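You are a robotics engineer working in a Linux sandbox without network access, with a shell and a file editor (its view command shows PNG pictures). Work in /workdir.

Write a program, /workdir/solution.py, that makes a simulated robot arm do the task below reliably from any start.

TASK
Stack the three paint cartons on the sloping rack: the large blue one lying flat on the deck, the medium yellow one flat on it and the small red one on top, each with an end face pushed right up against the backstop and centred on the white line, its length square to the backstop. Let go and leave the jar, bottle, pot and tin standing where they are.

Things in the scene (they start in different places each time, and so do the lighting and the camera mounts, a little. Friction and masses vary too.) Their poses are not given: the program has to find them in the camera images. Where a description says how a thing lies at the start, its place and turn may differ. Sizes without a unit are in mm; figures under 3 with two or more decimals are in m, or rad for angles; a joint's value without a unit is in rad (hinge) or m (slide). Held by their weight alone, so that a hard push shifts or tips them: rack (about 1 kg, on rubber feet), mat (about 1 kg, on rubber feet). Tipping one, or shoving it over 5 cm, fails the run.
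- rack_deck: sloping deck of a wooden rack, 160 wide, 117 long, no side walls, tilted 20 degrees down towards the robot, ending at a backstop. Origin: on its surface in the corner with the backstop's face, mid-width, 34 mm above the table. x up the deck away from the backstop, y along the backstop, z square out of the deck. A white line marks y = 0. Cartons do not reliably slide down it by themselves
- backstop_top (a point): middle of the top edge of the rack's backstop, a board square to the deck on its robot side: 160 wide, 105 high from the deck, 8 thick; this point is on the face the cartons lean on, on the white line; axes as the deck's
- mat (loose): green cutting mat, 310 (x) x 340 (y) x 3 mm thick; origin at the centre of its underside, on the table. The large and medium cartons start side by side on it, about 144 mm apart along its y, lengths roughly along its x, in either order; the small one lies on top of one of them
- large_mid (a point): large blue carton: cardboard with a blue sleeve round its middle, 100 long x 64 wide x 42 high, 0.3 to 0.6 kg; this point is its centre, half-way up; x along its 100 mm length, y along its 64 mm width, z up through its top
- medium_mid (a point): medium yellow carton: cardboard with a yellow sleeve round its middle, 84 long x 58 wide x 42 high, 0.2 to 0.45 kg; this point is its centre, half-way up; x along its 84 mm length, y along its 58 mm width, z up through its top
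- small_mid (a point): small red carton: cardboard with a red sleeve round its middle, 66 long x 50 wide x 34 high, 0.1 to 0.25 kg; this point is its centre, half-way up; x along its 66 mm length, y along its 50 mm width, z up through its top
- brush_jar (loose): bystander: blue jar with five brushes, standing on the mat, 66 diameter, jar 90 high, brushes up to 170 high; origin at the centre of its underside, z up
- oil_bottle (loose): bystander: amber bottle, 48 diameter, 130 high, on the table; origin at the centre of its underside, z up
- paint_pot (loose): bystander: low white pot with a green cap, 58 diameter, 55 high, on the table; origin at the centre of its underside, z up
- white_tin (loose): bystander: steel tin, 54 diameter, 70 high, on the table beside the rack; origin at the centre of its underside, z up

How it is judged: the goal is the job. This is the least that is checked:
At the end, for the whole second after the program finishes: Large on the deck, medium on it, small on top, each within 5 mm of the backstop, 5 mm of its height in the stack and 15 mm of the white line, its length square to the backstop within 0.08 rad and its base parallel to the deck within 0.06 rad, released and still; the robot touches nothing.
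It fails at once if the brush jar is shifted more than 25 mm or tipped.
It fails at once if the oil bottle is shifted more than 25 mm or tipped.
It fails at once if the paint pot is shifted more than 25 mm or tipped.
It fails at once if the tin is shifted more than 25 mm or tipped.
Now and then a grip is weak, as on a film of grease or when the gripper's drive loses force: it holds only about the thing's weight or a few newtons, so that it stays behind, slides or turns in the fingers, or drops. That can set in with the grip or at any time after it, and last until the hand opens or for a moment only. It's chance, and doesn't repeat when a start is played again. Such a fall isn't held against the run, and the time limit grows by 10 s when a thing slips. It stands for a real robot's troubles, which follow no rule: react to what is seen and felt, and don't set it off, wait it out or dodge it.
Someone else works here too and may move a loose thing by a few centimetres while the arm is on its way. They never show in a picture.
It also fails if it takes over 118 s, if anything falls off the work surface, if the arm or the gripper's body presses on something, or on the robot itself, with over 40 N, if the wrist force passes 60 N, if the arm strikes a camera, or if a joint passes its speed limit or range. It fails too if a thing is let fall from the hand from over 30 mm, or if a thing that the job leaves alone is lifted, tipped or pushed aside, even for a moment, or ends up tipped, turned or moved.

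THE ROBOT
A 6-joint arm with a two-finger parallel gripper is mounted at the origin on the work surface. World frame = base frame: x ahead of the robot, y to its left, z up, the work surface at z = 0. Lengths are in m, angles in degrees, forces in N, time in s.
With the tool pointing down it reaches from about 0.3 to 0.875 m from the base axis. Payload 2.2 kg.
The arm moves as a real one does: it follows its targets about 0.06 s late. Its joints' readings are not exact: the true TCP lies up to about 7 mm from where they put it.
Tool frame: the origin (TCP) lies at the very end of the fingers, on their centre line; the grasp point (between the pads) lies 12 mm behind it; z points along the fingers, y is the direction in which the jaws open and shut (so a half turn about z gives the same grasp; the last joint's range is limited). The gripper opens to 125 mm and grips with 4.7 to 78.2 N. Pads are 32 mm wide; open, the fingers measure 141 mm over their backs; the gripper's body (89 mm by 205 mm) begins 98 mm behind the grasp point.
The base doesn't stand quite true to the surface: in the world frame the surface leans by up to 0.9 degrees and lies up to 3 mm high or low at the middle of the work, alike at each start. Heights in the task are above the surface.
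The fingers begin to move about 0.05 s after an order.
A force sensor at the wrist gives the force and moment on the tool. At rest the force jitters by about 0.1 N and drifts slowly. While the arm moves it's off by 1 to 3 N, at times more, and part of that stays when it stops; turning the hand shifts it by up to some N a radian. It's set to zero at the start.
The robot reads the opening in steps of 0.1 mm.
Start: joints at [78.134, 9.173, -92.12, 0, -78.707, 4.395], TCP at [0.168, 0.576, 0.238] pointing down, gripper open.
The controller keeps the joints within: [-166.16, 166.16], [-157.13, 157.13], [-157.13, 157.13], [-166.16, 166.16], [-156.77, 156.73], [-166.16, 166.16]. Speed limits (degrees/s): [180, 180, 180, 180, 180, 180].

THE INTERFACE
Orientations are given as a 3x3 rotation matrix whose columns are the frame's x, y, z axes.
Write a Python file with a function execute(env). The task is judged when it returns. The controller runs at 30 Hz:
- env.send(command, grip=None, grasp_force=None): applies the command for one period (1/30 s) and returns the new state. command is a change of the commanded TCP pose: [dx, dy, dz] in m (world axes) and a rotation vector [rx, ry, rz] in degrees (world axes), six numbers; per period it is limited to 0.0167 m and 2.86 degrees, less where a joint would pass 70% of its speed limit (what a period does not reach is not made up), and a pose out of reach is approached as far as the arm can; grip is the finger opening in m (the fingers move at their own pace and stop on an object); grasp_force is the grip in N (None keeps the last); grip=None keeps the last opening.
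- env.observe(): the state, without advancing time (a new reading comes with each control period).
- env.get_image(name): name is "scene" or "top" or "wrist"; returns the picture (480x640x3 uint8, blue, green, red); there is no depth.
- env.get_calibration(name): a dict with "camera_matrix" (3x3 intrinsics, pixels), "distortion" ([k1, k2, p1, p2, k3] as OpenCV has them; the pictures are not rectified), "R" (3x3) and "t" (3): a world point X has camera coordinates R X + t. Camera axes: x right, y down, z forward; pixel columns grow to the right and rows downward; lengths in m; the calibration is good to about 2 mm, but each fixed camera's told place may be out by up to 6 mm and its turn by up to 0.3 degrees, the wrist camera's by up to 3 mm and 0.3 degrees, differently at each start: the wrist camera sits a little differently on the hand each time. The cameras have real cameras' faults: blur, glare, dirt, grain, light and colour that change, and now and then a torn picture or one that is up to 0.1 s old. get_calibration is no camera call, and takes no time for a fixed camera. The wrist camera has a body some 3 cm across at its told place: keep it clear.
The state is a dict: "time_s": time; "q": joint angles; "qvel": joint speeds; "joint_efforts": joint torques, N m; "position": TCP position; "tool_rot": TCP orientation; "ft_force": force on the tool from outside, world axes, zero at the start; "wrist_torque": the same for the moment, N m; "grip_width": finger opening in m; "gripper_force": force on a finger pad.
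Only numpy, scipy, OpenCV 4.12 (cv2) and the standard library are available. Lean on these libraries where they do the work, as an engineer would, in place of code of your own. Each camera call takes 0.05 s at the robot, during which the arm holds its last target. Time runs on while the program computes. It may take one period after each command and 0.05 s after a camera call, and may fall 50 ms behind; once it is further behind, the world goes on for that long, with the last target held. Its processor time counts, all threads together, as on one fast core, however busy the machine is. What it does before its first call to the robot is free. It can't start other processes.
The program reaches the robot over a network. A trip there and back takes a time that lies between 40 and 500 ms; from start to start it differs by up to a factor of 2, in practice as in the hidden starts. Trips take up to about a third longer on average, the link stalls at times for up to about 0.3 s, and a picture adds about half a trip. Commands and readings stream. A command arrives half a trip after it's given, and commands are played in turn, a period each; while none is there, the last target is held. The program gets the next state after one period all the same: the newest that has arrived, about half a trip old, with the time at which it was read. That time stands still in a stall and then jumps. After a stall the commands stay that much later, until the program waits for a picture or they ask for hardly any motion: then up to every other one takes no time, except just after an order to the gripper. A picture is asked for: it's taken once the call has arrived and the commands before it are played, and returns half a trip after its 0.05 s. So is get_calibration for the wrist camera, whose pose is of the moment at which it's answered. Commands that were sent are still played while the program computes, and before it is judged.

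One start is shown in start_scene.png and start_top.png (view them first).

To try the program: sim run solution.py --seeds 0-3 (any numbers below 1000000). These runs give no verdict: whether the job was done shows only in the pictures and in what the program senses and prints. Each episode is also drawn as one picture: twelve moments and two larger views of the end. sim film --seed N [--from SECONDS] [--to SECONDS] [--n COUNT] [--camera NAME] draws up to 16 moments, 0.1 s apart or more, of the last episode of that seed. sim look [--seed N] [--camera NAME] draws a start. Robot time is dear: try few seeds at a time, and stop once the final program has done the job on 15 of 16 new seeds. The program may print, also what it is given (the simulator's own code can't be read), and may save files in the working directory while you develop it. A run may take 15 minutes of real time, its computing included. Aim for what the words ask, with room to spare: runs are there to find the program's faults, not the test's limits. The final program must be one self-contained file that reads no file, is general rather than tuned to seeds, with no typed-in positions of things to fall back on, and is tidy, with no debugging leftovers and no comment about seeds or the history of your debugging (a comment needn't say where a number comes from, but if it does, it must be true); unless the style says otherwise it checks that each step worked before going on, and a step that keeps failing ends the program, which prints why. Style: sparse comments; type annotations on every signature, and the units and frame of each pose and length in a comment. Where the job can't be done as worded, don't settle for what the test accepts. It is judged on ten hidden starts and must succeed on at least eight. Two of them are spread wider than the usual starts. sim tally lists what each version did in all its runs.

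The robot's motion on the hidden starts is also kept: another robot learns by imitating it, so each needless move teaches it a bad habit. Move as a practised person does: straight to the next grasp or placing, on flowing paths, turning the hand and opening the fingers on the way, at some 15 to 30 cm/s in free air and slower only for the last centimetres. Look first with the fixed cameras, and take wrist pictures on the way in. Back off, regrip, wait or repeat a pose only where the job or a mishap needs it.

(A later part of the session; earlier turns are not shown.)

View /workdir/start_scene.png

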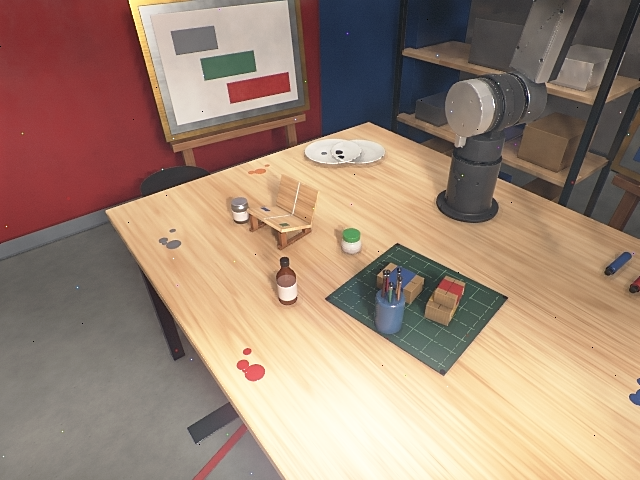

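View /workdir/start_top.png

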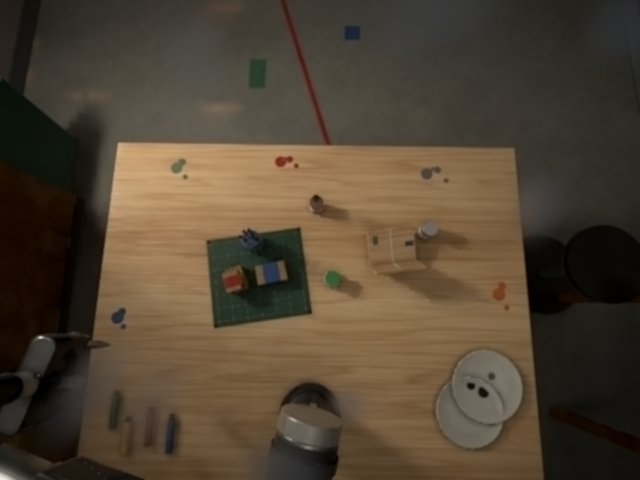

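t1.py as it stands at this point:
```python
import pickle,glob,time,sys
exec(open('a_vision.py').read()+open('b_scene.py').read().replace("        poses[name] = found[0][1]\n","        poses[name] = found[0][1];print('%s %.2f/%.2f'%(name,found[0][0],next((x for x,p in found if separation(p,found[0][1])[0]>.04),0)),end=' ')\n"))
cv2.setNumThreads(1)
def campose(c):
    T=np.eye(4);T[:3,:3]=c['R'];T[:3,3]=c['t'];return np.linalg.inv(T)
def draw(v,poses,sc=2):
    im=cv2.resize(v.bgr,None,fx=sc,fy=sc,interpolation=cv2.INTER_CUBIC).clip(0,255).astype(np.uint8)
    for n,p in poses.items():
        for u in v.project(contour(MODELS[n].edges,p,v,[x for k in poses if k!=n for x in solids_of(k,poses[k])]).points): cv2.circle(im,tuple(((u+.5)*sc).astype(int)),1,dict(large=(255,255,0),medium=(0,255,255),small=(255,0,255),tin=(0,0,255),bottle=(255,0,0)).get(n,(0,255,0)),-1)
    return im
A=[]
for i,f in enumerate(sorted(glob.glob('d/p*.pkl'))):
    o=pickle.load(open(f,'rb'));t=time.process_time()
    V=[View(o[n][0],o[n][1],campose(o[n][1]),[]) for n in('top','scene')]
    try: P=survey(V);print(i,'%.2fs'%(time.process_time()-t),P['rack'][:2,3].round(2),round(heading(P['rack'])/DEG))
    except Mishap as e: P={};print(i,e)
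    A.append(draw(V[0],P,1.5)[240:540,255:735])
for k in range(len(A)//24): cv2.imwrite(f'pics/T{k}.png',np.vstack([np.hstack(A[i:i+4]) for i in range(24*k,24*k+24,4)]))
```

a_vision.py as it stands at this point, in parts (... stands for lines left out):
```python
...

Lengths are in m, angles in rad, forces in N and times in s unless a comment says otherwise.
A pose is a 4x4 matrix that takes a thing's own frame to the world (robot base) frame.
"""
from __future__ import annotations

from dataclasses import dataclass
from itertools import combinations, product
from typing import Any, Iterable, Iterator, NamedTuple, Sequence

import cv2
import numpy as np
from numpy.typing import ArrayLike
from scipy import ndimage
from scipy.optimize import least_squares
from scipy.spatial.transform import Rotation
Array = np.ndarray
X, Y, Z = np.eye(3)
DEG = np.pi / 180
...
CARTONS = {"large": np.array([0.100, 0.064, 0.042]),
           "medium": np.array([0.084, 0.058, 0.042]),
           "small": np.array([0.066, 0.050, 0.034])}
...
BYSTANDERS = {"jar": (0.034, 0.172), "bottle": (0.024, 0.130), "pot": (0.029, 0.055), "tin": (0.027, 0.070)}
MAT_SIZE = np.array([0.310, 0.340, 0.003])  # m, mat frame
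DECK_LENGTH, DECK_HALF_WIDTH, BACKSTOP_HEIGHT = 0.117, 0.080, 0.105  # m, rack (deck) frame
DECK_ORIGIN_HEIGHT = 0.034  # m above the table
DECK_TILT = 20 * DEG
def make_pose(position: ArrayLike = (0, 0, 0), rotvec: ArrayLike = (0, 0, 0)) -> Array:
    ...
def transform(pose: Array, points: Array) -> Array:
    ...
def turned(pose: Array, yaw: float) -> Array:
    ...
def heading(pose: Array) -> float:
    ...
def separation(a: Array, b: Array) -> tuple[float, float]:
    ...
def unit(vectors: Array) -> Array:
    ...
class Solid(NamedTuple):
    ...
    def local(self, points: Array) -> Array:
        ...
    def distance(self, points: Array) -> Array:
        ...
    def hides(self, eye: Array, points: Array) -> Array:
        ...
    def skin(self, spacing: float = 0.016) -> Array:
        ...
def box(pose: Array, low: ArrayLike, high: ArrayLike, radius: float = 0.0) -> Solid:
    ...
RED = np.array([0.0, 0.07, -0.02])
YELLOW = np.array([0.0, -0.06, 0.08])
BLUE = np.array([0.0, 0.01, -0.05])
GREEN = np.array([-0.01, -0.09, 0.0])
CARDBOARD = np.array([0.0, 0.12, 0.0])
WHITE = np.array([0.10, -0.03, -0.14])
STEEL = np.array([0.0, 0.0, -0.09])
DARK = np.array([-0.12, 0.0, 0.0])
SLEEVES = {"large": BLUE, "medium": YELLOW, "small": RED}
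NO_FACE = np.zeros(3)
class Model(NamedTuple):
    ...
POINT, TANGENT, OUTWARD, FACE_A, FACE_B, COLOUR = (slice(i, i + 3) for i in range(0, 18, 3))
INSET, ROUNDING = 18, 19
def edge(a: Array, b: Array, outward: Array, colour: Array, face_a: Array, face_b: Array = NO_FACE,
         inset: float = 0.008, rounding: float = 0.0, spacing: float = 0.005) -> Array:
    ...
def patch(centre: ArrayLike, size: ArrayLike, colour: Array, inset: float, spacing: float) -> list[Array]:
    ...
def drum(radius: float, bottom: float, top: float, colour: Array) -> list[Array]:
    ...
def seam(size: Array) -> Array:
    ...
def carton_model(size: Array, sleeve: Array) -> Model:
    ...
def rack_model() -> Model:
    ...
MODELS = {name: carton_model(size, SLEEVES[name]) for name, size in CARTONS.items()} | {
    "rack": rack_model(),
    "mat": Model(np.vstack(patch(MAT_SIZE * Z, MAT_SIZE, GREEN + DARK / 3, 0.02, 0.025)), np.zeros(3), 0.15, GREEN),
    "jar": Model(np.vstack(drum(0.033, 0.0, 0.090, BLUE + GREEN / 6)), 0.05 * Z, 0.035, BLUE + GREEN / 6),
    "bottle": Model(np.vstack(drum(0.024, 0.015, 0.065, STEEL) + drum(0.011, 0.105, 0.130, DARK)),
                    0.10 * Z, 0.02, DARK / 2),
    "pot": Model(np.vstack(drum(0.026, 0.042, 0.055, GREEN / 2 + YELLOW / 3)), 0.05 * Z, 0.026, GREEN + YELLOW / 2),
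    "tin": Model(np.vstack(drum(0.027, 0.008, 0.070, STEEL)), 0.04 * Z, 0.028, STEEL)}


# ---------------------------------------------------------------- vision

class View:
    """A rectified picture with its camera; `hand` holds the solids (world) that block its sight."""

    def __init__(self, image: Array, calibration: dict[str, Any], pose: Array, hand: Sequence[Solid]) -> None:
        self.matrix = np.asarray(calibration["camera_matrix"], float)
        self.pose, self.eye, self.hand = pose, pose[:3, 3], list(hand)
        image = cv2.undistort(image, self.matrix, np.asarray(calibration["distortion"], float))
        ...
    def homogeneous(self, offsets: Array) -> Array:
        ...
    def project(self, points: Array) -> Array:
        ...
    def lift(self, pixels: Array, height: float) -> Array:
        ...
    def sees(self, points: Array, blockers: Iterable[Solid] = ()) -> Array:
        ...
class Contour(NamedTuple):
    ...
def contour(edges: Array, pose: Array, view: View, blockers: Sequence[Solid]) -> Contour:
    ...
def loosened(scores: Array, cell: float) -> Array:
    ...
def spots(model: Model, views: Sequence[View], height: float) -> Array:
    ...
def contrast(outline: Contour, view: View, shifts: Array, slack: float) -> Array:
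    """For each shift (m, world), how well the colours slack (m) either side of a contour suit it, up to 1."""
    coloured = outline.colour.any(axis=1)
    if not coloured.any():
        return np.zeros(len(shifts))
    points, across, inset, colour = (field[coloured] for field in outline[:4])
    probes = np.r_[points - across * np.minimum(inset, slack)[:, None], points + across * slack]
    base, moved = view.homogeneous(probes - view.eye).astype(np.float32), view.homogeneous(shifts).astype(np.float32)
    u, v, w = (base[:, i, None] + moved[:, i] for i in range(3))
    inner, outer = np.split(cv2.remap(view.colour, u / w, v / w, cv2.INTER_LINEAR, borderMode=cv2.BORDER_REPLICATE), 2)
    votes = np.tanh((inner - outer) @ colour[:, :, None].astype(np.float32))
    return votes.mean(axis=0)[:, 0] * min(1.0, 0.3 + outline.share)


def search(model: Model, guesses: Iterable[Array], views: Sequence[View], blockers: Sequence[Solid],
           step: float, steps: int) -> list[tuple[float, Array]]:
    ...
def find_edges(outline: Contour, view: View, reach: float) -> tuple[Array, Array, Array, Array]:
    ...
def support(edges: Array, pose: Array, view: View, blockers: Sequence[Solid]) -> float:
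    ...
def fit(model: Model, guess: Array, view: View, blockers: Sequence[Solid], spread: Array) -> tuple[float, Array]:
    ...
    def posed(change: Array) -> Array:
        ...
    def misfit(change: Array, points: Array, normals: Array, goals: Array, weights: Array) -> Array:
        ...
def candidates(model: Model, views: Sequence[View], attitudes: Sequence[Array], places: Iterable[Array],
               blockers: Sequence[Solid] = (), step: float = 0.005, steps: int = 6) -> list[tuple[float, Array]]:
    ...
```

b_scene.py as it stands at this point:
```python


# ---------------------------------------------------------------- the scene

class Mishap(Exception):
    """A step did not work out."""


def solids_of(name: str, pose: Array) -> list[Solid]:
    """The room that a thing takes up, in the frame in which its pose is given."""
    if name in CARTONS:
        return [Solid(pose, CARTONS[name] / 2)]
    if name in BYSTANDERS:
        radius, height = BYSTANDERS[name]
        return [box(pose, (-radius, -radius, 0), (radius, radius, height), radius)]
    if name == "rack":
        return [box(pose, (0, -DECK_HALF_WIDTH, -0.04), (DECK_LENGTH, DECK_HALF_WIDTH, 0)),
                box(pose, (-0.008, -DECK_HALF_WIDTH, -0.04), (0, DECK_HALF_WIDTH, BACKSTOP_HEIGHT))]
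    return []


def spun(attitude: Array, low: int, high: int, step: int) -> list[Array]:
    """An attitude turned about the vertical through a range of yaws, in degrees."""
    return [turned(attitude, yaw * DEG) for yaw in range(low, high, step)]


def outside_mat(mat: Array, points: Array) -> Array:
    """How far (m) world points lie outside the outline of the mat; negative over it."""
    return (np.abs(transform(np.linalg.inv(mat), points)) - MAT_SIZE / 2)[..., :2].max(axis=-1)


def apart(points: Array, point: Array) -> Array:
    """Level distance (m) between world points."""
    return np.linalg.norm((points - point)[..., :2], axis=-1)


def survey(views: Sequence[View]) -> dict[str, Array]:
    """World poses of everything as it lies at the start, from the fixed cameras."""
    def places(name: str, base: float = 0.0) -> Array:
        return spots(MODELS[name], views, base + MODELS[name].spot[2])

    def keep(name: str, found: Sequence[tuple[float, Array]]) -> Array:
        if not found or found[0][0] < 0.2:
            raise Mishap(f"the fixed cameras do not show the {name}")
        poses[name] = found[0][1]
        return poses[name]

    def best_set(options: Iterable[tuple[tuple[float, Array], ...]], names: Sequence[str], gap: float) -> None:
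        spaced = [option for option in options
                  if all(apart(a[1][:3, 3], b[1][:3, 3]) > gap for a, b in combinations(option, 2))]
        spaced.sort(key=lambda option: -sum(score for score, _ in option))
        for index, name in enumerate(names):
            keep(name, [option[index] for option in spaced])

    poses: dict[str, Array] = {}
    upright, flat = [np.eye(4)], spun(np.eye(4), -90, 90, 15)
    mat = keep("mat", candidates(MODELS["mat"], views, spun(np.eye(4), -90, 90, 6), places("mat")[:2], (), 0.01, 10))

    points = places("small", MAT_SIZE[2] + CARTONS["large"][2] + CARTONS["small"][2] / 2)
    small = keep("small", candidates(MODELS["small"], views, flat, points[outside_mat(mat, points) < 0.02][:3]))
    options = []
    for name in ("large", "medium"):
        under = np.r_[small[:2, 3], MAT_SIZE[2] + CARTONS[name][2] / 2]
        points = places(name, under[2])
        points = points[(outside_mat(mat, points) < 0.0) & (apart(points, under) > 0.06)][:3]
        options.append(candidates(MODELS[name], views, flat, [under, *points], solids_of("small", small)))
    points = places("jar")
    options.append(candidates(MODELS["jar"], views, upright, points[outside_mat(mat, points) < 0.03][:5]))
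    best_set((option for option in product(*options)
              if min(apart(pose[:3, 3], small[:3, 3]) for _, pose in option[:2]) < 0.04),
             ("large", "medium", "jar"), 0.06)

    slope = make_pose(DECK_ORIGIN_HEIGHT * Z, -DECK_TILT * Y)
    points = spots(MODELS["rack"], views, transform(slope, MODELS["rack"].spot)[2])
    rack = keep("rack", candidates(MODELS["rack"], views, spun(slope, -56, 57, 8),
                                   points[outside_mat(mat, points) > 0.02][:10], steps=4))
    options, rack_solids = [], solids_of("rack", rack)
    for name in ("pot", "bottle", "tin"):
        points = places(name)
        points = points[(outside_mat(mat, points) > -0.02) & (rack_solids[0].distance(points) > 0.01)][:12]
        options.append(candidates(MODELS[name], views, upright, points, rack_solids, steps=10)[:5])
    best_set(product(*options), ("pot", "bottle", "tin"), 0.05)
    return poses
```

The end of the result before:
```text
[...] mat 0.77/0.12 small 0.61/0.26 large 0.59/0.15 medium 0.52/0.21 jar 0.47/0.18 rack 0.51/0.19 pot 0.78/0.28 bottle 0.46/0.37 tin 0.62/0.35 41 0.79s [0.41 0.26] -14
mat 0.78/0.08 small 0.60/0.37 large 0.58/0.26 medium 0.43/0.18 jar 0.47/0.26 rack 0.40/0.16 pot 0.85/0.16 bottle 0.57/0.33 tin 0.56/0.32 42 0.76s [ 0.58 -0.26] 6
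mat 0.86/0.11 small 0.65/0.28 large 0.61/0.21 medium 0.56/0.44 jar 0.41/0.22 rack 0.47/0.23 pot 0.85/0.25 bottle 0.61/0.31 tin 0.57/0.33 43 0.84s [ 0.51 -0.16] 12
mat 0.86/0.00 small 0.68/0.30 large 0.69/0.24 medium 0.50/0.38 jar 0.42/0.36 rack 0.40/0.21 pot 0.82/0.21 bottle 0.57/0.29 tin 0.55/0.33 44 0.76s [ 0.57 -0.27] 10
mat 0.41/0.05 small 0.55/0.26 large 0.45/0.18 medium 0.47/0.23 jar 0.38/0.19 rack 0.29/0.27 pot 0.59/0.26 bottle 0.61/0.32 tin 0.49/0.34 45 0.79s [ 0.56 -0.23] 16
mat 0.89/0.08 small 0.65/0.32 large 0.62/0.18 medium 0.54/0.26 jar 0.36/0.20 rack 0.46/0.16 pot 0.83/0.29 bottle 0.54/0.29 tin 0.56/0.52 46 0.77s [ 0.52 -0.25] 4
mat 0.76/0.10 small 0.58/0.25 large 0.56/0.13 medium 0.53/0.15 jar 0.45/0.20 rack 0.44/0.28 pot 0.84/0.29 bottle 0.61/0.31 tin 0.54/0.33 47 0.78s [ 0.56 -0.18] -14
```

```bash
cd /workdir; python3 - <<'E'
s=open('a_vision.py').read()
s=s.replace('''    votes = np.tanh((inner - outer) @ colour[:, :, None].astype(np.float32))
    return votes.mean(axis=0)[:, 0] * min(1.0, 0.3 + outline.share)
''','''    votes = np.tanh((inner - outer) @ colour[:, :, None].astype(np.float32))[..., 0]
    kinds = colour @ (1, 10, 100)
    # The root makes a match of every colour count for more than a strong match of one.
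    score = sum(np.mean(kinds == kind) * np.sqrt(votes[kinds == kind].mean(axis=0).clip(0)) for kind in set(kinds))
    return score ** 2 * min(1.0, 0.3 + outline.share)
''')
open('a_vision.py','w').write(s)
E
sed -i 's/found\[0\]\[0\] < 0.2:/found[0][0] < 0.15:/' b_scene.py
OMP_NUM_THREADS=1 python3 t1.py | cut -c14-150
cat > c_track.py <<'E'


def seat(name: str) -> Array:
    """A carton's goal pose in the rack frame."""
    below = sum(CARTONS[other][2] for other in list(CARTONS)[:list(CARTONS).index(name)])
    return make_pose((CARTONS[name][0] / 2, 0, below + CARTONS[name][2] / 2))


def half_height(name: str, pose: Array) -> float:
    """How far (m) a carton at this world pose reaches below its centre."""
    return float(np.abs(pose[2, :3]) @ CARTONS[name] / 2)


def spread(level: float, height: float, tilt: float, yaw: float) -> Array:
    """Uncertainty of a pose for fit(), from mm and degrees in the thing's own frame."""
    return np.r_[np.array([level, level, height]) / 1000, np.array([tilt, tilt, yaw]) * DEG]


# The ways a carton can rest on the table, each with the number of quarter turns that right it.
RESTS = [(0, np.eye(4)), *((1, make_pose(rotvec=np.pi / 2 * axis)) for axis in (X, -X, Y, -Y)),
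         (2, make_pose(rotvec=np.pi * X))]
HALF_TURN = make_pose(rotvec=np.pi * Z)
SURE, PLAUSIBLE = 0.8, 0.6  # levels of support()


class Scene:
    """The world poses of all the things, kept up to date from pictures."""

    def __init__(self, poses: dict[str, Array]) -> None:
        self.poses = poses
        self.table = 0.0  # world height (m) of the table by the cartons
        self.lost: set[str] = set()
        self.fallen: set[str] = set()

    def blockers(self, name: str) -> list[Solid]:
        """What may hide a thing from a camera."""
        return [solid for other, pose in self.poses.items() if other != name and other not in self.lost
                for solid in solids_of(other, pose)]

    def obstacles(self, *ignored: str) -> list[Solid]:
        """What the hand must keep clear of, with an extra berth round the bystanders."""
        solids = [box(np.eye(4), (-2, -2, -1), (2, 2, self.table - 0.003))]
        for name in self.poses.keys() - self.lost - set(ignored):
            berth = 0.010 if name in BYSTANDERS else 0.0
            solids += [Solid(pose, half + berth, radius + berth)
                       for pose, half, radius in solids_of(name, self.poses[name])]
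        return solids

    def seat_error(self, name: str) -> Array:
        """A carton's offset from its seat: x, y, z (m, rack frame), then yaw and tilt (rad)."""
        error = np.linalg.inv(self.poses["rack"] @ seat(name)) @ self.poses[name]
        return np.r_[error[:3, 3], np.arcsin(error[1, 0].clip(-1, 1)), np.arccos(error[2, 2].clip(-1, 1))]

    def stacked(self) -> list[str]:
        """The cartons that are properly in the stack, from the bottom up."""
        limits = (0.0035, 0.011, 0.007, 0.06, 0.06)
        return list(takewhile(lambda name: name not in self.lost and (np.abs(self.seat_error(name)) < limits).all(),
                              CARTONS))

    def on_rack(self, name: str) -> bool:
        x, y, _ = transform(np.linalg.inv(self.poses["rack"]), self.poses[name][:3, 3])
        return -0.02 < x < DECK_LENGTH + 0.02 and abs(y) < DECK_HALF_WIDTH + 0.01

    def covers(self, upper: str, lower: str) -> bool:
        sunk = Solid(self.poses[upper], CARTONS[upper] / 2).skin() - 0.015 * Z
        return (self.poses[upper][2, 3] > self.poses[lower][2, 3] + 0.005
                and Solid(self.poses[lower], CARTONS[lower] / 2).distance(sunk).min() < -0.003)

    def next_carton(self) -> str | None:
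        """The next carton for the stack, or the one that is in its way."""
        waiting = list(CARTONS)[len(self.stacked()):]
        if not waiting:
            return None
        name = next((other for other in waiting[1:] if self.on_rack(other)), waiting[0])
        for other in sorted(waiting, key=lambda other: self.poses[other][2, 3]):
            if self.covers(other, name):
                name = other
        return name

    def in_view(self, name: str, view: View) -> float:
        """The share of a thing's outline that a view should show."""
        return contour(MODELS[name].edges, self.poses[name], view, self.blockers(name)).share

    def match(self, name: str, view: View, stages: Iterable[tuple[list[Array], int, Array]]) -> Array | None:
        """A thing's world pose from ever wider stages of (guesses, search steps, spread), or None."""
        model, blockers = MODELS[name], self.blockers(name)
        best, found = PLAUSIBLE, None
        for guesses, steps, doubt in stages:
            lead = 0.0 if found is None else 0.06  # a wilder explanation must be clearly better
            for _, guess in search(model, guesses, [view], blockers, 0.003, steps)[:min(1 + len(guesses) // 8, 10)]:
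                quality, pose = fit(model, guess, view, blockers, doubt)
                if quality > best + lead:
                    best, found, lead = quality, pose, 0.0
            if best > SURE:
                break
        return found

    def track_rack(self, view: View) -> bool:
        old = self.poses["rack"]
        doubt = spread(8, 6, 0.6, 4)
        pose = self.match("rack", view, [(spun(old, -3, 4, 3), 5, doubt), (spun(old, -21, 22, 3), 20, doubt)])
        if pose is not None:
            for name in self.stacked():
                self.poses[name] = pose @ np.linalg.inv(old) @ self.poses[name]
            self.poses["rack"] = pose
        return pose is not None

    def track_carton(self, name: str, view: View, thorough: bool) -> bool:
        """Find a carton near where it was, else shifted, else (if thorough) lying anyhow."""
        def stages() -> Iterator[tuple[list[Array], int, Array]]:
            doubt = spread(8, 8, 10, 8) if name in self.fallen else spread(8, 5, 0.7, 6)
            yield spun(self.poses[name], -6, 7, 6), 6, doubt
            yield spun(self.poses[name], -90, 90, 10), 20, doubt
            if not thorough:
                return
            rests = [rest for _, rest in (RESTS[0], RESTS[1], RESTS[3])]
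            yield [make_pose(place) @ attitude for rest in rests
                   for place in spots(MODELS[name], [view], self.table + half_height(name, rest))[:3]
                   for attitude in spun(rest, -90, 90, 10)], 6, spread(8, 8, 8, 8)
            leaning = [make_pose(rotvec=lean * DEG * axis) @ rest
                       for rest in rests for axis in (X, Y) for lean in (-30, -10, 10, 30)]
            yield [make_pose(place) @ attitude for height in (0.04, 0.08, 0.12)
                   for place in spots(MODELS[name], [view], height)[:2] for lean in leaning
                   for attitude in spun(lean, -90, 90, 15)], 5, spread(12, 20, 15, 15)

        pose = self.match(name, view, stages())
        if pose is None:
            return False
        self.poses[name] = self.right_way_up(name, pose, view)
        self.lost.discard(name)
        underside = pose[2, 3] - half_height(name, pose) - self.padding(pose[:3, 3])
        underside -= sum(CARTONS[other][2] for other in CARTONS if self.covers(name, other))
        if abs(underside) < 0.014:
            self.table = underside
        return True

    def track_held(self, name: str, view: View) -> bool:
        """Find the carton in the hand, where it can only have slid or swung between the pads."""
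        expected = self.poses[name]
        swung = [make_pose(-sag * Z) @ expected @ make_pose(rotvec=pitch * DEG * Y)
                 for pitch in range(-84, 85, 12) for sag in (0.0, 0.012, 0.024)]
        loose = spread(6, 10, 1, 1) + np.r_[0, 0, 0, 10 * DEG * Y]
        pose = self.match(name, view, [([expected], 2, spread(4, 5, 0.7, 0.7)), (swung, 8, loose)])
        if pose is not None:
            self.poses[name] = self.right_way_up(name, pose, view)
        return pose is not None

    def right_way_up(self, name: str, pose: Array, view: View) -> Array:
        """The pose, turned over if the carton has had a fall and its seam says so."""
        if name not in self.fallen:
            return pose
        edges, blockers, over = seam(CARTONS[name]), self.blockers(name), pose @ RESTS[-1][1]
        for this, other in ((pose, over), (over, pose)):
            facing = unit(view.eye - transform(this, edges[0, POINT] * Z)) @ this[:3, 2]
            if facing > 0.25 and contour(edges, this, view, blockers).share > 0.5:
                return this if support(edges, this, view, blockers) > 0.4 else other
        return pose

    def track_surroundings(self, views: Sequence[View]) -> None:
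        """Follow the bystanders and the mat, in case someone has moved them."""
        for name in (*BYSTANDERS, "mat"):
            showing = [view for view in views if self.in_view(name, view) > 0.45]
            if showing:
                (near, _), (far, pose) = (search(MODELS[name], [self.poses[name]], showing, self.blockers(name),
                                                 0.004, steps)[0] for steps in (1, 15))
                others = [self.poses[other][:3, 3] for other in (*BYSTANDERS, *CARTONS) if other != name]
                vacant = name == "mat" or apart(np.array(others), pose[:3, 3]).min() > 0.045
                if far > max(0.35, near + 0.1) and vacant:
                    self.poses[name] = pose

    def padding(self, point: Array) -> float:
        """Thickness (m) of what covers the table under a world point."""
        return float(MAT_SIZE[2] * (outside_mat(self.poses["mat"], point) < 0))
E
cat > d_arm.py <<'E'


# ---------------------------------------------------------------- the arm

PERIOD = 1 / 30
TRAVEL_SPEED, LIFT_SPEED, TOUCH_SPEED = 0.27, 0.16, 0.006  # m/s
TURN_SPEED = 75 * DEG  # rad/s
MAX_OPENING = 0.125  # m
GRIP_FORCE = 26.0
HAND_DOWN = make_pose(rotvec=np.pi * X)


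def hand_solids(hand: Array, opening: float) -> list[Solid]:
    """Fingers and body of the gripper at a tool pose and finger opening (m)."""
    fingers = [box(hand, (-0.016, side * opening / 2, -0.110), (0.016, side * (opening / 2 + 0.008), 0))
               for side in (-1, 1)]
    return [*fingers, box(hand, (-0.0445, -0.1025, -0.150), (0.0445, 0.1025, -0.110))]


def reachable(hand: Array) -> bool:
    """Whether the arm gets to a tool pose (world) well inside its joint ranges and clear of singularities."""
    shoulder, upper_arm, forearm, wrist, offset = 0.340, 0.404, 0.544, 0.393, 0.046  # m
    centre = hand[:3, 3] - wrist * hand[:3, 2] - shoulder * Z
    radius, span = np.linalg.norm(centre[:2]), np.linalg.norm(centre)
    if radius < 0.17 or not 0.24 < span < 0.92:
        return False
    slew = np.arctan2(centre[1], centre[0]) + np.arcsin(offset / radius)
    pitch = np.arctan2(radius, centre[2]) + np.arccos((forearm**2 + span**2 - upper_arm**2) / (2 * forearm * span))
    bend = Rotation.from_euler("ZY", (slew, pitch)).inv() * Rotation.from_matrix((hand @ HALF_TURN)[:3, :3])
    roll, flex, twist = np.abs(bend.as_euler("ZYZ", degrees=True))
    return roll < 100 and 14 < flex < 140 and twist < 155


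def to_coordinates(hand: Array) -> Array:
    """A tool pose as world position (m), tilt about world x and y, and the yaw (rad) the last joint can take."""
    axis = np.cross(-Z, hand[:3, 2])
    tilt = unit(axis) * np.arctan2(np.linalg.norm(axis), -hand[2, 2])
    bearing = np.arctan2(hand[1, 3], hand[0, 3])
    yaw = bearing + heading(make_pose(rotvec=-bearing * Z) @ make_pose(rotvec=-tilt) @ hand)
    return np.r_[hand[:3, 3], tilt[:2], yaw]


def from_coordinates(values: Array) -> Array:
    return make_pose(values[:3], (*values[3:5], 0)) @ make_pose(rotvec=values[5] * Z) @ HAND_DOWN


def glide(waypoints: Sequence[Array], speeds: Sequence[float]) -> Array:
    """One tool pose (world) a period along waypoints, at a speed (m/s) for each leg, with rounded corners."""
    knots = np.array([to_coordinates(pose) for pose in waypoints])
    legs = np.diff(knots, axis=0)
    spans = np.maximum(np.linalg.norm(legs[:, :3], axis=1) / speeds, np.linalg.norm(legs[:, 3:], axis=1) / TURN_SPEED)
    times = np.r_[0, np.cumsum(spans + 1e-6)]
    window = np.hanning(15) / np.hanning(15).sum()
    ticks = np.arange(2 - len(window), times[-1] / PERIOD + len(window) - 1) * PERIOD
    track = np.array([np.convolve(np.interp(ticks, times, column), window, "valid") for column in knots.T]).T
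    return np.array([from_coordinates(values) for values in track])


class Arm:
    """Streams tool poses (world) to the robot while watching its force and its grip."""

    def __init__(self, env: Any) -> None:
        self.env = env
        self.lens = env.get_calibration("wrist")
        self.state = env.observe()
        self.target = self.pose
        self.mount = np.linalg.inv(self.pose) @ camera_pose(self.lens)  # wrist camera, tool frame
        self.opening = MAX_OPENING  # m, as ordered
        self.held_width: float | None = None  # m

    @property
    def pose(self) -> Array:
        pose = make_pose(self.state["position"])
        pose[:3, :3] = self.state["tool_rot"]
        return pose

    @property
    def force(self) -> Array:
        """Outside force on the tool, N, world axes."""
        return np.array(self.state["ft_force"])

    @property
    def dropped(self) -> bool:
        return self.held_width is not None and self.state["grip_width"] < self.held_width - 0.008

    def hull(self, opening: float) -> Array:
        """Points (m, tool frame) on the gripper and the wrist camera at a finger opening (m)."""
        solids = [*hand_solids(np.eye(4), opening), Solid(self.mount, np.full(3, 0.02))]
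        return np.vstack([solid.skin() for solid in solids])

    def step(self, pose: Array) -> None:
        turn = Rotation.from_matrix(pose[:3, :3] @ self.target[:3, :3].T).as_rotvec(degrees=True)
        self.state = self.env.send(np.r_[pose[:3, 3] - self.target[:3, 3], turn], self.opening, GRIP_FORCE)
        self.target = pose

    def hold(self, periods: int) -> None:
        for _ in range(periods):
            self.step(self.target)

    def follow(self, path: Array, limit: float = 16.0, opening: float | None = None) -> bool:
        """Run a path, going to an opening (m) on the way; backs off and is False if the force changes by limit."""
        rest, strained = self.force, set()
        for index, pose in enumerate(path):
            if opening is not None and index >= len(path) // 2:
                self.opening = opening
            self.step(pose)
            strained = strained | {self.state["time_s"]} if np.linalg.norm(self.force - rest) > limit else set()
            if len(strained) > 1:
                met = np.linalg.norm(path[:index + 1, :3, 3] - self.state["position"], axis=1).argmin()
                for earlier in path[max(met - 4, 0):index][::-1]:
                    self.step(earlier)
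                self.hold(10)
                return False
            if self.dropped:
                self.brake(path[index:])
                raise Mishap("the carton slipped out of the fingers")
        return True

    def move(self, path: Array, opening: float | None = None) -> None:
        if not self.follow(path, opening=opening):
            raise Mishap("the hand met something on its way")

    def brake(self, path: Array) -> None:
        """Come to a smooth stop along what is left of a path."""
        track = np.array([to_coordinates(pose) for pose in path[:5]])
        for progress in np.cumsum(np.linspace(0.85, 0.1, 6)):
            self.step(from_coordinates(np.array([np.interp(progress, range(len(track)), row) for row in track.T])))

    def touch(self, direction: Array, reach: float, threshold: float) -> float | None:
        """Creep along a world direction until it resists, and rest there; the travel (m), or None at reach (m)."""
        start, travel = self.target, 0.0
        pushes, stamps, places = [], [], []
        while travel < reach:
            if len(stamps) < 3 or stamps[-1] > stamps[-3]:  # never advance blind while the link stalls
                travel += TOUCH_SPEED * PERIOD
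            self.step(make_pose(travel * direction) @ start)
            if self.dropped:
                raise Mishap("the carton slipped out of the fingers")
            pushes.append(-self.force @ direction)
            stamps.append(self.state["time_s"])
            places.append((self.state["position"] - start[:3, 3]) @ direction)
            if len(pushes) > 7 and min(pushes[-2:]) > np.median(pushes[:8]) + threshold:
                contact = float(np.clip(places[-2], travel - 0.005, travel))
                for back in np.linspace(travel, contact, 4)[1:]:
                    self.step(make_pose(back * direction) @ start)
                return contact
        return None

    def close(self, width: float) -> bool:
        """Close the fingers; whether they then hold something of this width (m)."""
        self.opening = 0.0
        widths = []
        for _ in range(60):
            self.step(self.target)
            widths.append(self.state["grip_width"])
            if len(widths) > 3 and widths[-1] < width + 0.004 and np.ptp(widths[-3:]) < 0.0004:
                break
        if abs(widths[-1] - width) < 0.004:
            self.held_width = width
        return self.held_width is not None

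    def open(self, opening: float) -> None:
        self.held_width, self.opening = None, min(opening, MAX_OPENING)
        self.hold(6)

    def wrist_view(self) -> View:
        self.hold(3)  # the arm lags its targets and a picture can be stale
        image = self.env.get_image("wrist")
        self.state = self.env.observe()
        self.target = self.pose
        fingers = [Solid(pose, half + 0.002) for pose, half, _ in hand_solids(self.pose, self.state["grip_width"])[:2]]
        camera = self.pose @ self.mount
        body = box(camera, (-0.1, 0.0148, 0.049), (0.1, 0.1, 0.05))  # fills the bottom of the picture
        return View(image, self.lens, camera, [*fingers, body])

    def fixed_views(self) -> list[View]:
        lenses = {name: self.env.get_calibration(name) for name in ("top", "scene")}
        hand = hand_solids(self.pose, self.state["grip_width"])
        return [View(self.env.get_image(name), lens, camera_pose(lens), hand) for name, lens in lenses.items()]


# ---------------------------------------------------------------- planning

NEAR_CLEARANCE, TRAVEL_CLEARANCE = 0.006, 0.022  # m, at a grasp or placing and in free air
HOVER = 0.065  # m back along the tool axis from a grasp, where its wrist picture is taken
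MAX_TILT = 62 * DEG  # of the tool from straight down


class Grasp(NamedTuple):
    tool: Array  # tool pose in the carton's frame
    width: float  # m between the pads
    opening: float  # m, on the way in


def gaps(hands: Array, hull: Array, obstacles: Sequence[Solid]) -> Array:
    """Clearance (m) from each obstacle of hull points (tool frame) at each tool pose (world)."""
    points = hull @ hands[:, :3, :3].transpose(0, 2, 1) + hands[:, None, :3, 3]
    result = np.ones((len(obstacles), len(hands)))
    for row, solid in zip(result, obstacles):
        close = solid.distance(points[:, ::11]).min(axis=1) < 0.08
        row[close] = solid.distance(points[close]).min(axis=1)
    return result


def backed(hand: Array, distance: float) -> Array:
    """A tool pose drawn back (m) along its own axis."""
    return hand @ make_pose(-distance * Z)


def access(hand: Array, hull: Array, obstacles: Sequence[Solid]) -> float:
    """Least clearance (m) on the straight way in to a tool pose (world)."""
    return float(gaps(np.array([backed(hand, back) for back in (0, HOVER / 2, HOVER)]), hull, obstacles).min())


def route(start: Array, leave: Array, arrival: Sequence[Array], speeds: Sequence[float], hull: Array,
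          obstacles: Sequence[Solid]) -> Array:
    """A short clear path that sets off along `leave` (m, world) and ends through the arrival poses at speeds (m/s)."""
    lifted = make_pose(leave) @ start
    first, last = to_coordinates(lifted), to_coordinates(arrival[0])
    sideways = unit(np.cross(Z, last[:3] - first[:3]))
    detours = sorted(product(np.arange(0, 0.17, 0.02), (0, -0.04, 0.04, -0.08, 0.08)),
                     key=lambda detour: detour[0] + 0.8 * abs(detour[1]))
    best, chosen = -np.inf, None
    for rise, swerve in detours:
        middle = []
        for share in (0.2, 0.8):
            via = first + share * (last - first)
            via[:3] += swerve * sideways
            via[2] = max(via[2], min(first[2], last[2]) + rise)
            middle.append(from_coordinates(via))
        path = glide([start, lifted, *middle, *arrival], [LIFT_SPEED, *[TRAVEL_SPEED] * 3, *speeds])
        checked = path[np.r_[0:len(path):2, -1]]
        room = gaps(checked, hull, obstacles)
        wanted = np.full_like(room, TRAVEL_CLEARANCE)
        for end, free in ((0, lifted), (-1, arrival[0])):  # the ends are close to things by design
            beyond = np.linalg.norm(checked[:, :3, 3] - path[end, :3, 3], axis=1) - separation(path[end], free)[0]
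            wanted = np.minimum(wanted, room[:, [end]].clip(None, 0.012) - 0.003 + 0.3 * (beyond - 0.01).clip(0))
        margin = (room - wanted).min()
        if margin > best + 0.002:
            best, chosen = margin, path
        if margin >= 0:
            return path
    if best < -TRAVEL_CLEARANCE:
        raise Mishap("there is no clear way for the hand")
    return chosen


def grasps(name: str) -> Iterator[tuple[float, Array, float]]:
    """The ways to hold a carton: how awkward each is, its tool pose (carton frame) and its width (m)."""
    size = CARTONS[name]
    for yaw, pitch, shift in product((0, 180, 90, 270), range(-180, 180, 15), (0.0, -0.012, 0.012)):
        direct = yaw % 180 == 0 and abs(pitch) <= 15
        if shift and not direct:
            continue
        depth = size[2] / 2 - (0.013 if abs(pitch) <= 15 else 0.018)  # of the fingertips past the centre
        tool = (make_pose(shift * X, yaw * DEG * Z) @ make_pose(rotvec=pitch * DEG * Y)
                @ HAND_DOWN @ make_pose(depth * Z))
        if direct:
            cost = abs(pitch) / 25 + 35 * abs(shift)
        else:
            cost = 3 + min(3 * turns + tilt(rest @ tool) ** 2 for turns, rest in RESTS if tilt(rest @ tool) < MAX_TILT)
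        yield cost, tool, size[1] if yaw % 180 == 0 else size[0]


def tilt(hand: Array) -> float:
    """Angle (rad) of the tool axis from straight down."""
    return float(np.arccos(np.clip(-hand[2, 2], -1, 1)))


# ---------------------------------------------------------------- the job

RELEASE_GAP = 0.024  # m by which the fingers open to let go
MAX_MISHAPS, MAX_PICKS = 10, 8  # in all; for one carton


class Job:
    """Looks, picks and places until the stack stands."""

    def __init__(self, env: Any) -> None:
        self.arm = Arm(env)
        self.scene = self.first_look()
        self.held: str | None = None
        self.grip = np.eye(4)  # tool pose in the held carton's frame
        self.leave = np.zeros(3)  # m, world: the way out from where the hand is
        self.just_seen: set[str] = set()
        self.rack_measured = False
        self.picks = dict.fromkeys(CARTONS, 0)

    def first_look(self) -> Scene:
        for _ in range(3):
            try:
                return Scene(survey(self.arm.fixed_views()))
            except Mishap as mishap:
                print(f"Looking again: {mishap}.")
        raise GiveUp("the fixed cameras do not show the whole scene")

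    def run(self) -> None:
        mishaps = 0
        while True:
            try:
                if self.arm.dropped:
                    self.note_drop()
                elif self.held:
                    self.deliver(self.held)
                elif self.scene.lost:
                    self.seek(min(self.scene.lost))
                elif name := self.scene.next_carton():
                    self.pick(name)
                else:
                    return
            except Mishap as mishap:
                mishaps += 1
                print(f"At {self.arm.state['time_s']:.1f} s {mishap}.")
                if mishaps >= MAX_MISHAPS:
                    raise GiveUp(f"too many steps failed, the last because {mishap}") from mishap

    def hull(self, opening: float) -> Array:
        """Points (m, tool frame) on the hand at an opening (m), and on what it holds."""
        if not self.held:
            return self.arm.hull(opening)
        return np.vstack([self.arm.hull(opening), Solid(np.linalg.inv(self.grip), CARTONS[self.held] / 2).skin()])

    def path_to(self, arrival: Sequence[Array], speeds: Sequence[float] = ()) -> Array:
        """A clear path from here through the arrival poses (world) at speeds (m/s)."""
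        hull = self.hull(self.arm.held_width or self.arm.opening)
        path = route(self.arm.target, self.leave, arrival, speeds, hull, self.scene.obstacles(self.held))
        self.leave, self.just_seen = np.zeros(3), set()
        return path

    def look(self, wanted: str | None = None) -> bool:
        """Update the scene from a wrist picture, retaken if it is spoilt; whether it shows the wanted thing."""
        scene = self.scene
        for attempt in range(3):
            view, self.just_seen, missing = self.arm.wrist_view(), set(), set()
            if self.arm.dropped:
                raise Mishap("the carton slipped out of the fingers")
            if self.held:
                scene.poses[self.held] = self.arm.pose @ np.linalg.inv(self.grip)
                if scene.track_held(self.held, view):
                    self.grip = np.linalg.inv(scene.poses[self.held]) @ self.arm.pose
                    self.just_seen.add(self.held)
            if (wanted == "rack" or wanted in CARTONS and scene.on_rack(wanted)) and scene.track_rack(view):
                self.rack_measured = True
                self.just_seen.add("rack")
            buried = scene.stacked()[:-1] if "rack" in self.just_seen else scene.stacked()
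            for name in sorted(CARTONS.keys() - {self.held}, key=lambda name: -scene.poses[name][2, 3]):
                share = 0.0 if name in buried else scene.in_view(name, view)
                if name == wanted or share > 0.5:
                    if scene.track_carton(name, view, name == wanted and (attempt > 0 or name in scene.lost)):
                        self.just_seen.add(name)
                    elif share > 0.75 and name in scene.stacked():
                        missing.add(name)
            scene.track_surroundings([view])
            found = wanted is None or wanted in self.just_seen
            if found and not missing or wanted in scene.lost:
                break
        scene.lost |= missing
        scene.fallen |= missing
        return found

    def seating(self, name: str, grip: Array) -> Array | None:
        """The tool pose (world) that seats a carton held with this grip, if the hand can do that."""
        if abs(grip[1, 1]) < 0.95 or tilt(grip) > 25 * DEG:
            return None
        rack, hull = self.scene.poses["rack"], self.arm.hull(CARTONS[name][1] + RELEASE_GAP)
        for flip in (np.eye(4), HALF_TURN):
            hand = rack @ seat(name) @ flip @ grip
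            if hand[:3, 0] @ rack[:3, 0] > 0 and access(hand, hull, solids_of("rack", rack)) > 0.003:
                return hand if tilt(grip) < 5 * DEG or reachable(hand) else None
        return None

    def choose_grasp(self, name: str) -> Grasp:
        """The handiest grasp with room for the hand, or else the one with the most room."""
        carton, obstacles = self.scene.poses[name], self.scene.obstacles(name)
        now, then = to_coordinates(self.arm.target)[5], heading(self.scene.poses["rack"])
        options = []
        for cost, tool, width in grasps(name):
            hand = carton @ tool
            if tilt(hand) < MAX_TILT:
                yaw = to_coordinates(hand)[5]
                options.append((cost + tilt(hand) ** 2 + 0.1 * abs(yaw - now) + 0.2 * abs(yaw - then), tool, width))
        best, chosen = -np.inf, None
        for cost, tool, width in sorted(options, key=lambda option: option[0]):
            if NEAR_CLEARANCE - 0.002 * cost <= best:
                break
            if not reachable(carton @ tool):
                continue
            if cost < 3 and self.seating(name, tool) is None:
                cost += 3
            for slack in (0.040, 0.028, 0.018):
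                opening = min(width + slack, MAX_OPENING)
                room = min(access(carton @ tool, self.arm.hull(opening), obstacles), NEAR_CLEARANCE)
                if room > 0 and room - 0.002 * cost > best:
                    best, chosen = room - 0.002 * cost, Grasp(tool, width, opening)
        if chosen is None:
            raise Mishap(f"there is no room to grasp the {name} carton")
        return chosen

    def pick(self, name: str) -> None:
        scene, arm = self.scene, self.arm
        grasp = self.choose_grasp(name)
        hover = backed(scene.poses[name] @ grasp.tool, HOVER)
        distance, angle = separation(hover, arm.target)
        if name not in self.just_seen or distance > 0.08 or angle > 25 * DEG:
            arm.move(self.path_to([hover]), grasp.opening)
            if not self.look(name):
                scene.lost.add(name)
                raise Mishap(f"the {name} carton is not where it was")
            if scene.next_carton() != name:
                return
            grasp = self.choose_grasp(name)
        self.picks[name] += 1
        if self.picks[name] > MAX_PICKS:
            raise GiveUp(f"the {name} carton is still not stacked after {MAX_PICKS} grasps")
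        hand = scene.poses[name] @ grasp.tool
        arm.opening = grasp.opening
        clear = np.abs(grasp.tool[:3, 2]) @ CARTONS[name] / 2 + 0.022  # m back, with the fingertips off the carton
        arrived = arm.follow(self.path_to([backed(hand, clear), hand], [0.08]), limit=8.0)
        self.leave = -clear * hand[:3, 2]
        if not arrived:
            raise Mishap(f"the fingers met something on the way to the {name} carton")
        if not arm.close(grasp.width):
            arm.open(grasp.opening)
            raise Mishap(f"the fingers did not close on the {name} carton")
        self.held, self.grip, self.leave = name, grasp.tool, 0.03 * Z
        if scene.on_rack(name):
            self.leave = scene.poses["rack"][:3, :3] @ (0.008, 0, 0.025)

    def deliver(self, name: str) -> None:
        """Take the held carton to the stack if it can go there now, else set it down out of the way."""
        if self.can_stack(name):
            self.arm.move(self.path_to([self.rack_viewpoint(name)]))
            if not self.look("rack") and not self.rack_measured:
                self.scene.poses["rack"] = find_rack(self.arm.fixed_views(), self.scene.poses["mat"])
                raise Mishap("the wrist camera does not show the rack")
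            if self.can_stack(name):
                self.stack(name)
                return
        self.park(name)

    def can_stack(self, name: str) -> bool:
        scene, level = self.scene, list(CARTONS).index(name)
        return (len(scene.stacked()) >= level and self.seating(name, self.grip) is not None
                and not any(scene.on_rack(other) for other in list(CARTONS)[level + 1:]))

    def rack_viewpoint(self, name: str) -> Array:
        """A tool pose (world) on the way in from which the camera sees the rack past the held carton."""
        rack, hand = self.scene.poses["rack"], self.seating(name, self.grip)
        side = transform(np.linalg.inv(rack), self.arm.target[:3, 3])[1]
        side = 0.0 if abs(side) < DECK_HALF_WIDTH and self.rack_measured else np.copysign(0.125, side)
        hull, obstacles = self.hull(CARTONS[name][1]), self.scene.obstacles(name)
        for height in np.arange(0.05, 0.2, 0.015):
            viewpoint = make_pose(rack[:3, :3] @ (0.02, side, 0.0) + height * Z) @ hand
            if gaps(viewpoint[None], hull, obstacles).min() > 0.02:
                break
        return viewpoint

    def stack(self, name: str) -> None:
        """Bring the carton just short of its seat, feel for the backstop, feel for the stack, and let go."""
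        scene, arm = self.scene, self.arm
        hand, axes = self.seating(name, self.grip), scene.poses["rack"][:3, :3]
        short = np.array([0.004, 0.0, 0.004])  # m, rack frame
        measured = {name, "rack"} <= self.just_seen
        way_in = [make_pose(axes @ offset) @ hand for offset in ((0.024, 0, 0.034), (0.012, 0, 0.015), short)]
        smooth = arm.follow(self.path_to(way_in, [0.10, 0.035]), limit=7.0)
        self.leave = axes @ (0.01, 0, 0.03)
        if separation(arm.target, hand)[0] > 0.03:
            raise Mishap(f"the {name} carton met something over the rack")
        inwards = arm.touch(-axes[:, 0], 0.025, 1.4)
        downwards = arm.touch(-axes[:, 2], 0.030, 2.0)
        self.let_go(name)
        as_planned = smooth and measured and all(travel is not None and abs(travel - planned) < 0.0035
                                                 for travel, planned in ((inwards, short[0]), (downwards, short[2])))
        scene.poses[name] = scene.poses["rack"] @ seat(name)
        scene.fallen.discard(name)
        if not as_planned or scene.next_carton() is None:
            self.inspect(name)

    def inspect(self, name: str) -> None:
        """Draw back from the stack and see how its top carton lies."""
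        self.arm.move(self.path_to([backed(make_pose(self.leave) @ self.arm.target, 0.03)]))
        if not self.look(name):
            self.scene.lost.add(name)
            self.scene.fallen.add(name)
        if name not in self.scene.stacked():
            raise Mishap(f"the {name} carton does not lie as it should")

    def let_go(self, name: str) -> None:
        self.scene.poses[name] = self.arm.target @ np.linalg.inv(self.grip)
        self.arm.open(self.arm.held_width + RELEASE_GAP)
        self.held = None
        self.leave = -(np.abs(self.grip[:3, 2]) @ CARTONS[name] / 2 + 0.03) * self.arm.target[:3, 2]

    def parking(self, name: str) -> Array:
        """The tool pose (world) that sets the held carton down nearby, as upright as the grip allows."""
        scene, here = self.scene, self.arm.target @ np.linalg.inv(self.grip)
        rack, line = scene.poses["rack"], np.arange(-20, 21) * 0.015
        places = np.stack(np.meshgrid(line, line, [0.0]), axis=-1).reshape(-1, 3) + (*here[:2, 3], 0.03)
        obstacles = scene.obstacles(name)
        room = np.min([solid.distance(places) for solid in scene.blockers(name)], axis=0) - CARTONS[name][0] / 2
        reach = np.linalg.norm(places[:, :2], axis=1)
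        places = places[(room > 0.05) & (reach > 0.36) & (reach < 0.72) & (places[:, 0] > 0.28)
                        & (np.abs(outside_mat(scene.poses["mat"], places)) > CARTONS[name][0] / 2 + 0.008)]
        places = places[np.argsort(apart(places, here[:3, 3]) + 0.3 * apart(places, rack[:3, 3]))]
        now, options = to_coordinates(self.arm.target)[5], []
        for turns, rest in RESTS:
            for attitude in spun(turned(rest, now), 0, 360, 15):
                hand = make_pose(here[:3, 3]) @ attitude @ self.grip
                if tilt(hand) < MAX_TILT:
                    askew = abs(attitude[:3, 0] @ rack[:3, 1])
                    options.append((3 * turns + 0.3 * abs(to_coordinates(hand)[5] - now) + 0.4 * askew ** 2, attitude))
        hull = self.arm.hull(min(self.arm.held_width + 0.04, MAX_OPENING))
        for (_, attitude), place in product(sorted(options, key=lambda option: option[0]), places[:120:3]):
            hand = self.set_down(name, attitude, place)
            if reachable(hand) and access(hand, hull, obstacles) > NEAR_CLEARANCE:
                return hand
        raise Mishap(f"there is no room to set the {name} carton down")

    def set_down(self, name: str, attitude: Array, place: Array) -> Array:
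        """The tool pose (world) with the held carton resting in an attitude at a place (m, world) on the table."""
        height = self.scene.table + self.scene.padding(place) + half_height(name, attitude)
        return make_pose((*place[:2], height)) @ attitude @ self.grip

    def park(self, name: str) -> None:
        arm, planned = self.arm, self.grip
        hand = self.parking(name)
        arm.move(self.path_to([make_pose(0.045 * Z) @ hand]))
        self.look()
        if separation(planned, self.grip)[1] > 25 * DEG:
            hand = self.parking(name)
        else:
            hand = hand @ np.linalg.inv(planned) @ self.grip
        arm.follow(self.path_to([make_pose(height * Z) @ hand for height in (0.04, 0.016, 0.005)], [0.10, 0.035]),
                   limit=7.0)
        self.leave = 0.03 * Z
        if arm.touch(-Z, 0.045, 2.0) is None:
            print(f"The {name} carton came down without being felt.")
        self.let_go(name)

    def note_drop(self) -> None:
        self.scene.lost.add(self.held)
        self.scene.fallen.add(self.held)
        self.held = None
        self.arm.open(MAX_OPENING)

    def seek(self, name: str) -> None:
        """Find a lost carton: under the hand if possible, else where the fixed cameras suggest."""
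        scene, arm = self.scene, self.arm
        if self.leave.any():
            arm.move(self.path_to([backed(make_pose(self.leave) @ arm.target, 0.04)]))
        if self.look(name):
            return
        views, model, found = arm.fixed_views(), MODELS[name], []
        scene.track_surroundings(views)
        attitudes = [attitude for index in (0, 1, 3) for attitude in spun(RESTS[index][1], -90, 90, 20)]
        for height in (0.025, 0.09):
            found += candidates(model, views, attitudes, spots(model, views, height)[:6], scene.blockers(name))
        visited: list[Array] = []
        for _, pose in sorted(found, key=lambda entry: -entry[0]):
            place = pose[:3, 3]
            above = make_pose((*place[:2], 0.19), np.arctan2(place[1], place[0]) * Z) @ HAND_DOWN
            if len(visited) < 2 and reachable(above) and all(apart(place, other) > 0.08 for other in visited):
                visited.append(place)
                scene.poses[name] = pose
                arm.move(self.path_to([above]), MAX_OPENING)
                if self.look(name):
                    return
        raise Mishap(f"the {name} carton is nowhere to be seen")


def execute(env: Any) -> None:
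    cv2.setNumThreads(1)
    try:
        Job(env).run()
        print("The three cartons are stacked.")
    except GiveUp as reason:
        print(f"Stopped: {reason}.")
E
python3 - <<'E'
s=open('a_vision.py').read()
s=s.replace("combinations, product","combinations, product, takewhile")
s=s.replace('''class View:''','''def camera_pose(calibration: dict[str, Any]) -> Array:
    """A camera's world pose from its calibration."""
    inverse = make_pose(calibration["t"])
    inverse[:3, :3] = calibration["R"]
    return np.linalg.inv(inverse)


class View:''')
open('a_vision.py','w').write(s)
s=open('b_scene.py').read()
s=s.replace('''def solids_of''','''class GiveUp(Exception):
    """The job cannot be finished."""


def solids_of''')
s=s[:s.index('def survey(')]+'''def best_fitting(options: Iterable[Sequence[tuple[float, Array]]], names: Sequence[str]) -> dict[str, Array]:
    """World poses from the best of the options, each a score and pose for every name, in which nothing overlaps."""
    spaced = [option for option in options
              if all(apart(a[:3, 3], b[:3, 3]) > 0.05 for (_, a), (_, b) in combinations(option, 2))]
    best = max(spaced, key=lambda option: sum(score for score, _ in option), default=None)
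    if best is None or min(score for score, _ in best) < 0.14:
        raise Mishap(f"the fixed cameras do not show the {' or '.join(names)}")
    return {name: pose for name, (_, pose) in zip(names, best)}


def find_rack(views: Sequence[View], mat: Array) -> Array:
    """The rack's world pose, from the fixed cameras."""
    model, slope = MODELS["rack"], make_pose(DECK_ORIGIN_HEIGHT * Z, -DECK_TILT * Y)
    points = spots(model, views, transform(slope, model.spot)[2])
    found = candidates(model, views, spun(slope, -56, 57, 8), points[outside_mat(mat, points) > 0.02][:10], steps=4)
    return best_fitting(zip(found), ["rack"])["rack"]


def survey(views: Sequence[View]) -> dict[str, Array]:
    """World poses of everything as it lies at the start, from the fixed cameras."""
    def places(name: str, base: float = 0.0) -> Array:
        return spots(MODELS[name], views, base + MODELS[name].spot[2])

    upright, flat = [np.eye(4)], spun(np.eye(4), -90, 90, 15)
    found = candidates(MODELS["mat"], views, spun(np.eye(4), -90, 90, 6), places("mat")[:2], step=0.01, steps=10)
    poses = best_fitting(zip(found), ["mat"])
    mat = poses["mat"]

    points = places("small", MAT_SIZE[2] + CARTONS["large"][2] + CARTONS["small"][2] / 2)
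    found = candidates(MODELS["small"], views, flat, points[outside_mat(mat, points) < 0.04][:3])
    poses |= best_fitting(zip(found), ["small"])
    small, options = poses["small"], []
    for name in ("large", "medium"):
        under = np.r_[small[:2, 3], MAT_SIZE[2] + CARTONS[name][2] / 2]
        points = places(name, under[2])
        points = points[(outside_mat(mat, points) < 0.02) & (apart(points, under) > 0.06)][:4]
        options.append(candidates(MODELS[name], views, flat, [under, *points], solids_of("small", small)))
    points = places("jar")
    options.append(candidates(MODELS["jar"], views, upright, points[outside_mat(mat, points) < 0.04][:5]))
    poses |= best_fitting((option for option in product(*options)
                           if min(apart(pose[:3, 3], small[:3, 3]) for _, pose in option[:2]) < 0.045),
                          ["large", "medium", "jar"])

    poses["rack"] = find_rack(views, mat)
    options, rack = [], solids_of("rack", poses["rack"])
    for name in ("pot", "bottle", "tin"):
        points = places(name)
        points = points[(outside_mat(mat, points) > -0.02) & (rack[0].distance(points) > 0.01)][:12]
        found = candidates(MODELS[name], views, upright, points, rack, steps=10)
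        options.append([(score, pose) for score, pose in found
                        if all(apart(pose[:3, 3], poses[other][:3, 3]) > 0.05 for other in ("jar", *CARTONS))][:5])
    return poses | best_fitting(product(*options), ["pot", "bottle", "tin"])
'''
open('b_scene.py','w').write(s)
E
cat a_vision.py b_scene.py c_track.py d_arm.py > solution.py; mkdir -p old; mv a_vision.py b_scene.py c_track.py d_arm.py m*.py old/
cat > hooks.py <<'E'

# ---- dev hooks
import pickle, time, os, traceback
np.set_printoptions(precision=1,suppress=True,linewidth=200)
_J={};_shots=[];_log=[]
def _t(): return '%5.1f'%_J['env'].observe()['time_s']
def _d(a,b):
    return str((b[:3,3]-a[:3,3])*1e3)+str(Rotation.from_matrix(a[:3,:3].T@b[:3,:3]).as_rotvec(degrees=True))
_fit=fit;_q=[]
def fit(*a):
    r=_fit(*a);_q.append(r[0]);return r
_match=Scene.match
def match(self,name,view,stages):
    _q.clear();old=self.poses[name];r=_match(self,name,view,stages)
    print('      ',name,'q',' '.join('%.2f'%x for x in _q[:4]),'max %.2f n%d'%(max(_q),len(_q)),None if r is None else _d(old,r));return r
Scene.match=match
_ts=Scene.track_surroundings
def ts(self,v):
    o=dict(self.poses);_ts(self,v)
    for k in o:
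        if separation(o[k],self.poses[k])[0]>.014: print('       MOVED',k,_d(o[k],self.poses[k]))
Scene.track_surroundings=ts
_wv=Arm.wrist_view
def wv(self):
    v=_wv(self);j=_J['job'];_shots.append(dict(im=_J['im'],lens=self.lens,pose=v.pose,hand=[tuple(s) for s in v.hand],t=self.state['time_s'],before=dict(j.scene.poses),held=j.held,grip=j.grip,tool=self.pose,lost=set(j.scene.lost)));_J['c']=time.process_time();return v
Arm.wrist_view=wv
_look=Job.look
def look(self,w=None):
    print(_t(),'look',w);r=_look(self,w);_shots[-1]['after']=dict(self.scene.poses)
    print('       cpu %.2f'%(time.process_time()-_J['c']),*['SEAT %s %s'%(n,self.scene.seat_error(n)*[1e3,1e3,1e3,57.3,57.3]) for n in self.just_seen if n in CARTONS and n!=self.held and self.scene.on_rack(n)]);return r
Job.look=look
_touch=Arm.touch
def touch(self,d,*a):
    r=_touch(self,d,*a);print(_t(),'touch',r and round(r*1e3,1));return r
Arm.touch=touch
_fo=Arm.follow
def fo(self,*a,**k):
    r=_fo(self,*a,**k)
    if not r: print(_t(),'BUMP')
    return r
Arm.follow=fo
_cl=Arm.close
def cl(self,w):
    r=_cl(self,w);g=_J['g'];print(_t(),'close',r,g.tool[:3,3]*1e3,'pitch %.0f open %.0f'%(tilt(g.tool)/DEG,g.opening*1e3),self.state['q']);return r
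Arm.close=cl
_cg=Job.choose_grasp
def cg(self,*a):
    _J['g']=_cg(self,*a);return _J['g']
Job.choose_grasp=cg
_run=Job.run
def run(self):
    _J['job']=self;print(_t(),'survey',{k:(int(p[0,3]*1e3),int(p[1,3]*1e3),round(heading(p)/DEG)) for k,p in self.scene.poses.items()});_run(self)
Job.run=run
class _Env:
    def __init__(s,e): s.e=e
    def __getattr__(s,k): return getattr(s.e,k)
    def get_image(s,n):
        _J['im']=s.e.get_image(n)
        if n!='wrist': _J.setdefault('fixed',[]).append((n,_J['im'],s.e.get_calibration(n)))
        return _J['im']
    def send(s,c,g=None,f=None):
        if 'inject' in globals(): g,f=inject(g,f)
        st=s.e.send(c,g,f);_log.append((c,g,st));return st
_ex=execute
def execute(env):
    _J['env']=env;key='%05d'%(int(abs(env.get_calibration('top')['t'][1])*1e8)%100000);_J['key']=int(key);print('KEY',key)
    try: _ex(_Env(env))
    except Exception: print(traceback.format_exc())
    finally: pickle.dump((_shots,_log,_J.get('fixed')),open(f'd/r{key}.pkl','wb'))
E
cat > go.sh <<'E'
#!/bin/bash
cat solution.py hooks.py $2 > dev.py; sim run dev.py --seeds $1 | tee -a all.log > last.log
E
chmod +x go.sh; ./go.sh 0-1; cat last.log
```

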